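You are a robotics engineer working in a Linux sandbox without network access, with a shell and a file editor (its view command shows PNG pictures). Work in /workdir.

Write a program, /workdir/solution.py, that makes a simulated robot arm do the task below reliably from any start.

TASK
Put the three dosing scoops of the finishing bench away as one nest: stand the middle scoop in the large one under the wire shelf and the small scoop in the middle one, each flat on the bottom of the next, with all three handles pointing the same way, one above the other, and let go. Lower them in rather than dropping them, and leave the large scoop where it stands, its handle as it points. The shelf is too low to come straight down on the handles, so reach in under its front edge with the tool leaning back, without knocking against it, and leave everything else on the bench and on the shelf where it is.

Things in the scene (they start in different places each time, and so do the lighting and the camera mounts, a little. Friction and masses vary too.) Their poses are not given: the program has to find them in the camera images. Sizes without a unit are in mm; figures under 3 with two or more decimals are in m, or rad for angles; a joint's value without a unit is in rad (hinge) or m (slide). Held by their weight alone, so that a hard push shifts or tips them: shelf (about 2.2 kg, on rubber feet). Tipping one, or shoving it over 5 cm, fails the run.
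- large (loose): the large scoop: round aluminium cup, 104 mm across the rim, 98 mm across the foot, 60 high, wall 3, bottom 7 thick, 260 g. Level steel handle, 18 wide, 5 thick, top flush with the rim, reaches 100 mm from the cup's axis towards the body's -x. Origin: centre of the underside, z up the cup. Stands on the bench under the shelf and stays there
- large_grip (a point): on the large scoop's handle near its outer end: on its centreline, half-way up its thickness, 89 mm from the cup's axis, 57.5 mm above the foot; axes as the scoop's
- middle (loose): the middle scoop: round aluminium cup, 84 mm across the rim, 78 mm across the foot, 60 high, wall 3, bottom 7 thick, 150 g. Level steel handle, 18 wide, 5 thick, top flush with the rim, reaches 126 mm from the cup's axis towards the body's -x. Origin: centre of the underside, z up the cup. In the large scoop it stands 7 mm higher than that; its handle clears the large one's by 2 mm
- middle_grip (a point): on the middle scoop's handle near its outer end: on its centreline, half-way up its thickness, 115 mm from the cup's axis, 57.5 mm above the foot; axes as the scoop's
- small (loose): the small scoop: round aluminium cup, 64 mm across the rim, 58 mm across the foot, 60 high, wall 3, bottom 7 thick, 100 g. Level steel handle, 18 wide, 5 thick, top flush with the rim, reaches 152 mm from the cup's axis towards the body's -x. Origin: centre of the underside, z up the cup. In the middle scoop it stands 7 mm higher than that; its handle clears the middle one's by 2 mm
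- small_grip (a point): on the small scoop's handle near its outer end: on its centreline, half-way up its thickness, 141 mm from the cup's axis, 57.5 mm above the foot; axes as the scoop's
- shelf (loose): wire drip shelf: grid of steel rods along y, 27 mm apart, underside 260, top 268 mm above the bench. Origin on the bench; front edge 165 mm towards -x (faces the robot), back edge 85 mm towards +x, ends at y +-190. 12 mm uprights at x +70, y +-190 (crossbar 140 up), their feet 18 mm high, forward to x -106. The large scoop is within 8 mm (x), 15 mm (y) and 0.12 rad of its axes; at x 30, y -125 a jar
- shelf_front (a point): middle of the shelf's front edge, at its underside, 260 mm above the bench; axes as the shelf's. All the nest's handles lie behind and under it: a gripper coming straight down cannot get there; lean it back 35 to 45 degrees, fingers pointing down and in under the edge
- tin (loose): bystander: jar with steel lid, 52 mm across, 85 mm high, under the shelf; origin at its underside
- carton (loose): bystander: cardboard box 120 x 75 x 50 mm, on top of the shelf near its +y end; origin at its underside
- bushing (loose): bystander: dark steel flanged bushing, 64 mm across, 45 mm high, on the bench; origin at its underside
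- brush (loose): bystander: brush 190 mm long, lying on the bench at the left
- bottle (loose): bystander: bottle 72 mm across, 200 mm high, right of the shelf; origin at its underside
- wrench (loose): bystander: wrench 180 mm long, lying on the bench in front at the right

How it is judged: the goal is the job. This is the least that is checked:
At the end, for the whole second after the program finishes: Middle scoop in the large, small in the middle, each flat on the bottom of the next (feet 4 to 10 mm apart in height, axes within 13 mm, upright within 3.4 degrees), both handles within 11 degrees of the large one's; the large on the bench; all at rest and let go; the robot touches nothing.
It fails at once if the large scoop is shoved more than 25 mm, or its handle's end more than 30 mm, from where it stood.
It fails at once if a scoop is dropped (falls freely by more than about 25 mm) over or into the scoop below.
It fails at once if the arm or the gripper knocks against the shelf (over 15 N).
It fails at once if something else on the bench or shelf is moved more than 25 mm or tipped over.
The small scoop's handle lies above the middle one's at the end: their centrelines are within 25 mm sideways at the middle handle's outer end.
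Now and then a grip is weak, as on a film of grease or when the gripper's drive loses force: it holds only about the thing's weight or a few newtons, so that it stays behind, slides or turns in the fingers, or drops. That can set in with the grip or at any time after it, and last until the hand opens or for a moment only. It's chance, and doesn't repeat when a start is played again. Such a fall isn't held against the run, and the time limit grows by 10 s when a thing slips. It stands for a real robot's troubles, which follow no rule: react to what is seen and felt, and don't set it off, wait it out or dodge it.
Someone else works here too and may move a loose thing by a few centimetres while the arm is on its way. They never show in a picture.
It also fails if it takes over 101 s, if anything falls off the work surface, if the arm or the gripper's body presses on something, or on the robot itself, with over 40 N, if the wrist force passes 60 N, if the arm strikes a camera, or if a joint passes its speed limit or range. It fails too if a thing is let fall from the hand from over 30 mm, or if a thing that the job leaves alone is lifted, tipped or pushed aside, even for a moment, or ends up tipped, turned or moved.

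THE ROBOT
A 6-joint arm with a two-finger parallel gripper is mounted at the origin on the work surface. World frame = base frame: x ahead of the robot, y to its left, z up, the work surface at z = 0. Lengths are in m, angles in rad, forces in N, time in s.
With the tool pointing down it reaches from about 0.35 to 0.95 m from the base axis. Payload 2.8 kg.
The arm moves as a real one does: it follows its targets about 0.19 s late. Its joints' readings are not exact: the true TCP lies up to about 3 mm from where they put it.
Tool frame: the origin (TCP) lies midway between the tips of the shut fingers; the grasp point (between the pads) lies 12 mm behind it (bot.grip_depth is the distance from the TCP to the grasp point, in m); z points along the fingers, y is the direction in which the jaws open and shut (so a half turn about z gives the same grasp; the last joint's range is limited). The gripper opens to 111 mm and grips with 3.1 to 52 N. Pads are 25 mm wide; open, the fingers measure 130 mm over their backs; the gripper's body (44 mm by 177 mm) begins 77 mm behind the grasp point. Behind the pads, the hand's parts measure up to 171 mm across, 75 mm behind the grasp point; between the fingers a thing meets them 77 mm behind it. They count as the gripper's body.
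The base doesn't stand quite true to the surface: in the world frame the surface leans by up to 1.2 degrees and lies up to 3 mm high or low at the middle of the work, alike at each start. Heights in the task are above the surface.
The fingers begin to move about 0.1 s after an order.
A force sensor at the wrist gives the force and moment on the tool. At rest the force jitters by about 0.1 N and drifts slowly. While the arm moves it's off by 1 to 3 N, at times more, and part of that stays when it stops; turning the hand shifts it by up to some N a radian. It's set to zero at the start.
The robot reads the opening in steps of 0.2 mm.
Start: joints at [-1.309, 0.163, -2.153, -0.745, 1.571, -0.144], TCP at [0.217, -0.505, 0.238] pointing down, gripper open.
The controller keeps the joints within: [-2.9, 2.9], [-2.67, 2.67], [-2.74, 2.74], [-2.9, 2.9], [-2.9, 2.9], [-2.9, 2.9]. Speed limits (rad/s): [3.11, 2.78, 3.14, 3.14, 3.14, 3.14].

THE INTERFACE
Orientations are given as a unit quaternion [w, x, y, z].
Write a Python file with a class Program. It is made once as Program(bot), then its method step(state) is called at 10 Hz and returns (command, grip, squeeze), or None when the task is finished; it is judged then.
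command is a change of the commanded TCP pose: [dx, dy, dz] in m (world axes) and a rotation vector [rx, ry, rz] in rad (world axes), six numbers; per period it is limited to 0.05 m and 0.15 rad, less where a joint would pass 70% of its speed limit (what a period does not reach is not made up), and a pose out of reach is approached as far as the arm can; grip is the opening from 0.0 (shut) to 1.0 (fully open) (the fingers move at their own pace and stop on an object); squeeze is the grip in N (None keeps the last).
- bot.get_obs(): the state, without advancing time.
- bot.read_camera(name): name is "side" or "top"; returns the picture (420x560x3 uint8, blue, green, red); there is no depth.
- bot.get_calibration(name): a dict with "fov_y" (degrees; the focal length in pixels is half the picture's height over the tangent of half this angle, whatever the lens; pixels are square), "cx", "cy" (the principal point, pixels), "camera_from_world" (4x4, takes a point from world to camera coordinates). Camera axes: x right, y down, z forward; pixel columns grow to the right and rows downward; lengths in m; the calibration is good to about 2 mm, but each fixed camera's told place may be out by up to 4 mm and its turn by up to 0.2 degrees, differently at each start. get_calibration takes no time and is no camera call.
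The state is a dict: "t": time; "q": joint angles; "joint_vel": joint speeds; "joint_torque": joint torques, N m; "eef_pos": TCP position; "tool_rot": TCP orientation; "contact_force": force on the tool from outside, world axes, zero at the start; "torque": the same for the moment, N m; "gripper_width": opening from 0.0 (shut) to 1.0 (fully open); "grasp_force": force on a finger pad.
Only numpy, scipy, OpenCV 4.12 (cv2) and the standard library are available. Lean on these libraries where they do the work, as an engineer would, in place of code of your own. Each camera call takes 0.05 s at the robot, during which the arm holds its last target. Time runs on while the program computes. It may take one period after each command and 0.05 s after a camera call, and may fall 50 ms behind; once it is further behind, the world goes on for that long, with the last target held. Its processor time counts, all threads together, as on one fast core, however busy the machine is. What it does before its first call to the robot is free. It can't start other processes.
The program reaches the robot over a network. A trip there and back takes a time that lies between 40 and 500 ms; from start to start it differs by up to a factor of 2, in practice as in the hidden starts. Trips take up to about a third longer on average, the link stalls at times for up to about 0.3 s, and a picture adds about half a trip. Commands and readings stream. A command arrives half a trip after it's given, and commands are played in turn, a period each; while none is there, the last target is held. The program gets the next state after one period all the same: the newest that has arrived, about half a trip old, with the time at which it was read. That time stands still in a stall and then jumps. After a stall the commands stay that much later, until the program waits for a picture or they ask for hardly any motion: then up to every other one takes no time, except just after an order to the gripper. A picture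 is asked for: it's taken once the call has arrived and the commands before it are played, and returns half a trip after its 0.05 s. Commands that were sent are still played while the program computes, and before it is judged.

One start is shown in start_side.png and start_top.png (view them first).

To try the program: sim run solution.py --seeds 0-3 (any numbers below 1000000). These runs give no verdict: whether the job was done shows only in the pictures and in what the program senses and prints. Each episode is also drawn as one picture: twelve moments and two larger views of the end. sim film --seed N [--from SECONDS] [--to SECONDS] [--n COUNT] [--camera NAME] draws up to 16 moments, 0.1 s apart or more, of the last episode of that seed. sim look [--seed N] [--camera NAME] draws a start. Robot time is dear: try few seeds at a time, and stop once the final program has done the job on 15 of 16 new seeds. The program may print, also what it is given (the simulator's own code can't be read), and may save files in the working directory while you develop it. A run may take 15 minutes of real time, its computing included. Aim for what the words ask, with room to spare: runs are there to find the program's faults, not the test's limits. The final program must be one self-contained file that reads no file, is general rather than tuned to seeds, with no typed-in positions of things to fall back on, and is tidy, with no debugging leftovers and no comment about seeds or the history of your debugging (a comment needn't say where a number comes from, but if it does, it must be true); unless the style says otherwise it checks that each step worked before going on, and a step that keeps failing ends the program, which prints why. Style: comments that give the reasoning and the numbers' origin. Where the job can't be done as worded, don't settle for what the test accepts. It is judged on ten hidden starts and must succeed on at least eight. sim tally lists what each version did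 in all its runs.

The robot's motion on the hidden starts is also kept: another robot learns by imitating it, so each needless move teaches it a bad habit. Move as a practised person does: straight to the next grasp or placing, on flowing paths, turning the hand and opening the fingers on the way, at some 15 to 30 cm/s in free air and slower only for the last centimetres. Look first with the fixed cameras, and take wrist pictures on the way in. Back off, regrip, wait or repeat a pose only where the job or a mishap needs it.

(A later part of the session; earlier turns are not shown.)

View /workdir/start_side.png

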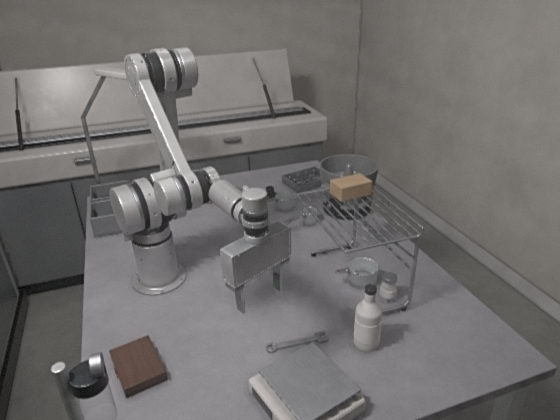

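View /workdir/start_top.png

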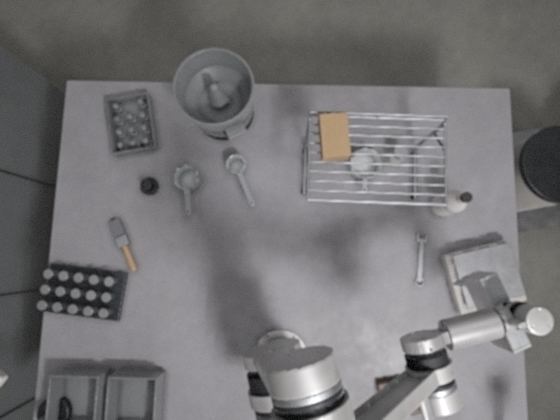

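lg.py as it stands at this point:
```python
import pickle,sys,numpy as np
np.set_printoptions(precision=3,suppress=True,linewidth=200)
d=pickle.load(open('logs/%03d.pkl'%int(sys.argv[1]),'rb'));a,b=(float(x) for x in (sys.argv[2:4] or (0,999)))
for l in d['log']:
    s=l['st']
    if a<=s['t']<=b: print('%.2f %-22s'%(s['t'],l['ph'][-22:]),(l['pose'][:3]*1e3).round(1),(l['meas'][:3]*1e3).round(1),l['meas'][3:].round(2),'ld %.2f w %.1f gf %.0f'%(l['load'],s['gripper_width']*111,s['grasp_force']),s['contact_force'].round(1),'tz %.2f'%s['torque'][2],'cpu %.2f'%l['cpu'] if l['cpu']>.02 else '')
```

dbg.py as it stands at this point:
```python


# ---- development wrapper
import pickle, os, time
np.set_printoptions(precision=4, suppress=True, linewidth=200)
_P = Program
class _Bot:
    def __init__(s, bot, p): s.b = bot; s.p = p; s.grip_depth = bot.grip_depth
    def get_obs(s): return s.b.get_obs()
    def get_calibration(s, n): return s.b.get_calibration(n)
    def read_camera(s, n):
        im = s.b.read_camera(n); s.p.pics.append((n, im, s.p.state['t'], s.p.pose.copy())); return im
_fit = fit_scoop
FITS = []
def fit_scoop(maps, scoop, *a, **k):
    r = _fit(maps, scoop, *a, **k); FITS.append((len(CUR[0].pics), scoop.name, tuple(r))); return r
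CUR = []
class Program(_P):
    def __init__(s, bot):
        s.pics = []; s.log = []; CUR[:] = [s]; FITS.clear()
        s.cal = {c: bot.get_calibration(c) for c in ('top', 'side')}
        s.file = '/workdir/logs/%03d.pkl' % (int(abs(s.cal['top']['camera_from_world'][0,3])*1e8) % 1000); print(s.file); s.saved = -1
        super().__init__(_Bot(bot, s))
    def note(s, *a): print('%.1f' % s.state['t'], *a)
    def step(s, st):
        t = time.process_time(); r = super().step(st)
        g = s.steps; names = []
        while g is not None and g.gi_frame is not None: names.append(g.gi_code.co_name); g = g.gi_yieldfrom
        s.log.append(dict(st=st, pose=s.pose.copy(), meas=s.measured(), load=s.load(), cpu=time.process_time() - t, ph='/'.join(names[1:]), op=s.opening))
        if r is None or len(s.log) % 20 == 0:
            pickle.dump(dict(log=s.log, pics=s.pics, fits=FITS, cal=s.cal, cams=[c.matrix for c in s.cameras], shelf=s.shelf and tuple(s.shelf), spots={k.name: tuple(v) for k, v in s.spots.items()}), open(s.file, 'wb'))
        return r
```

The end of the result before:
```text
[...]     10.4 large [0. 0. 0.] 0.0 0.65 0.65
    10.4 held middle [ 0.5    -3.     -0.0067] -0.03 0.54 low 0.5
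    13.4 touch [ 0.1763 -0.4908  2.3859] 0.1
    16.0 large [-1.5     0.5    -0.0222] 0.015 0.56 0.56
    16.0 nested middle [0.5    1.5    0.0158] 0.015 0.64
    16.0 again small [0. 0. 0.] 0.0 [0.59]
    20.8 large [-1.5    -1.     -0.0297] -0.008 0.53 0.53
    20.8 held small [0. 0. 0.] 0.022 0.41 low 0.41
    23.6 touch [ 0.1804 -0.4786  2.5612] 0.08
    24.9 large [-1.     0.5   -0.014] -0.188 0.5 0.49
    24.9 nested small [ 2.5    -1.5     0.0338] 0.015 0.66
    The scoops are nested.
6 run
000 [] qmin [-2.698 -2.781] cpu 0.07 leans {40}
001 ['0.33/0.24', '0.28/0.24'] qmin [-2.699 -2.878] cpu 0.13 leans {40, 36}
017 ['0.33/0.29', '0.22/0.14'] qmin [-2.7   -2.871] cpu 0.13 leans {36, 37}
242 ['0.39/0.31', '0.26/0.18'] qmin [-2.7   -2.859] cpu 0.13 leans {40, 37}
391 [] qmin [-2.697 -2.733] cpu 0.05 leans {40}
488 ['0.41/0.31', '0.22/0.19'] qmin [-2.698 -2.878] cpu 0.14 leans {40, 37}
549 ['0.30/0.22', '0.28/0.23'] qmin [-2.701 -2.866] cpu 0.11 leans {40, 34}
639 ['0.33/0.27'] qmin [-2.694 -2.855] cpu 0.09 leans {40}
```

```bash
cd /workdir; sed -i 's/while g is not None and g.gi_frame is not None/while getattr(g, "gi_frame", None) is not None/' dbg.py; python3 ov.py 639; python3 - <<'E'
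import pickle,cv2,numpy as np
d=pickle.load(open('logs/639.pkl','rb'));P=[p[1] for p in d['pics']]
cv2.imwrite('b.png',np.vstack([np.hstack(P[0::2]),np.hstack(P[1::2])])[:,:]);print(d['shelf'],d['spots'])
for f in d['fits']:print(f)
E
python3 lg.py 391 7.5 10
```

View /workdir/a.png

View /workdir/b.png

```text
(array([ 6.38725e-01, -2.59100e-01,  1.60500e-04]), np.float64(-0.06750000000000002), np.float64(1.0857505798339844)) {'large': (array([ 6.527250e-01, -2.381000e-01,  4.444625e-04]), np.float64(0.105), np.float64(0.4066414374943838)), 'middle': (array([ 0.647725  , -0.2521    ,  0.00729196]), np.float64(0.06), np.float64(0.4634181513930812)), 'small': (array([0.6425    , 0.1735    , 0.00233375]), np.float64(0.11249999999999999), np.float64(0.6716634727040217))}
(2, 'large', (array([ 0.661   , -0.1145  ,  0.001199]), np.float64(0.4), np.float64(0.3363784990812603)))
(2, 'large', (array([0.5775    , 0.238     , 0.00158375]), np.float64(-1.3175000000000001), np.float64(0.47402029839631554)))
(2, 'large', (array([0.6735    , 0.388     , 0.00391775]), np.float64(-1.4000000000000001), np.float64(0.4296003323849117)))
(2, 'large', (array([ 0.646    , -0.1145   ,  0.0009515]), np.float64(-1.4300000000000002), np.float64(0.3649549898893937)))
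(2, 'large', (array([ 6.430e-01, -2.635e-01,  1.570e-04]), np.float64(-0.1375), np.float64(0.6894352481967326)))
(2, 'large', (array([ 6.430e-01, -2.635e-01,  1.570e-04]), np.float64(-0.135), np.float64(0.6895365990436767)))
(2, 'large', (array([ 6.4250e-01, -2.6300e-01,  1.5125e-04]), np.float64(-0.1125), np.float64(0.5796183097262343)))
(2, 'large', (array([ 6.427250e-01, -2.631000e-01,  1.544625e-04]), np.float64(-0.12), np.float64(0.6430850719405448)))
(2, 'middle', (array([ 6.310e-01, -2.535e-01,  9.000e-06]), np.float64(0.0075), np.float64(0.3574437162150508)))
(2, 'middle', (array([0.524   , 0.352   , 0.001271]), np.float64(-1.3125), np.float64(0.3100823994447454)))
(2, 'middle', (array([0.636    , 0.1715   , 0.0022165]), np.float64(0.1), np.float64(0.4708450533230753)))
(2, 'middle', (array([0.6575    , 0.179     , 0.00260875]), np.float64(0.1525), np.float64(0.4911920425033154)))
(2, 'middle', (array([0.643    , 0.345    , 0.0031995]), np.float64(0.21500000000000002), np.float64(0.3606290633469118)))
(2, 'middle', (array([0.641   , 0.1835  , 0.002359]), np.float64(0.2225), np.float64(0.4595016347094885)))
(2, 'middle', (array([0.55     , 0.4425   , 0.0021525]), np.float64(1.1375), np.float64(0.28761557389122516)))
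(2, 'middle', (array([0.606    , 0.3395   , 0.0025615]), np.float64(0.2225), np.float64(0.6918074886647115)))
(2, 'small', (array([0.756   , 0.167   , 0.004174]), np.float64(0.2475), np.float64(0.32215086411674343)))
(2, 'small', (array([0.5345    , 0.346     , 0.00141425]), np.float64(-1.225), np.float64(0.2644921063483878)))
(2, 'small', (array([0.745    , 0.24     , 0.0043575]), np.float64(0.91), np.float64(0.32597537365119705)))
(2, 'small', (array([ 0.577   , -0.2215  , -0.000722]), np.float64(1.1), np.float64(0.39544753035340546)))
(2, 'small', (array([0.608   , 0.33    , 0.002547]), np.float64(0.11249999999999999), np.float64(0.4260441794324277)))
(2, 'small', (array([0.5945    , 0.336     , 0.00235425]), np.float64(0.2), np.float64(0.43081219516583347)))
(2, 'small', (array([0.6425    , 0.1735    , 0.00233375]), np.float64(0.11249999999999999), np.float64(0.6716634727040217)))
(2, 'small', (array([0.5375    , 0.442     , 0.00194375]), np.float64(-0.30500000000000005), np.float64(0.382271236843533)))
(4, 'middle', (array([0.6675    , 0.294     , 0.00334875]), np.float64(-1.0675000000000001), np.float64(0.31241043541336555)))
(4, 'middle', (array([0.6705    , 0.3735    , 0.00379575]), np.float64(0.0025000000000000022), np.float64(0.32988962570539304)))
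(4, 'middle', (array([0.602    , 0.3375   , 0.0024855]), np.float64(0.2575), np.float64(0.4885797875165219)))
(6, 'large', (array([ 6.442250e-01, -2.641000e-01,  1.742125e-04]), np.float64(-0.39), np.float64(0.6415340026112145)))
(6, 'large', (array([ 6.442250e-01, -2.646000e-01,  1.717125e-04]), np.float64(-0.15), np.float64(0.6360761464368023)))
(6, 'large', (array([ 6.442250e-01, -2.646000e-01,  1.717125e-04]), np.float64(-0.15), np.float64(0.6360761464368023)))
(6, 'middle', (array([ 0.56978353, -0.18771287,  0.06799071]), np.float64(-0.10999999999999996), np.float64(0.3735715705819603)))
(6, 'middle', (array([ 0.57578353, -0.17621287,  0.05814721]), np.float64(-0.13999999999999996), np.float64(0.36187777638345126)))
(8, 'large', (array([ 6.527250e-01, -2.381000e-01,  4.444625e-04]), np.float64(0.105), np.float64(0.4066414374943838)))
(8, 'large', (array([ 6.427250e-01, -2.611000e-01,  1.644625e-04]), np.float64(-0.15), np.float64(0.3139031272134536)))
(8, 'large', (array([ 6.427250e-01, -2.611000e-01,  1.644625e-04]), np.float64(-0.15), np.float64(0.3139031272134536)))
(8, 'middle', (array([ 0.647725  , -0.2521    ,  0.00729196]), np.float64(0.06), np.float64(0.4634181513930812)))
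(8, 'small', (array([0.5905    , 0.232     , 0.00176825]), np.float64(0.8975000000000001), np.float64(0.20641423683085855)))
(8, 'small', (array([0.601   , 0.2415  , 0.001989]), np.float64(0.8825000000000001), np.float64(0.23673922234350148)))
(8, 'small', (array([0.7005    , 0.1325    , 0.00308575]), np.float64(1.185), np.float64(0.2594918098238951)))
```

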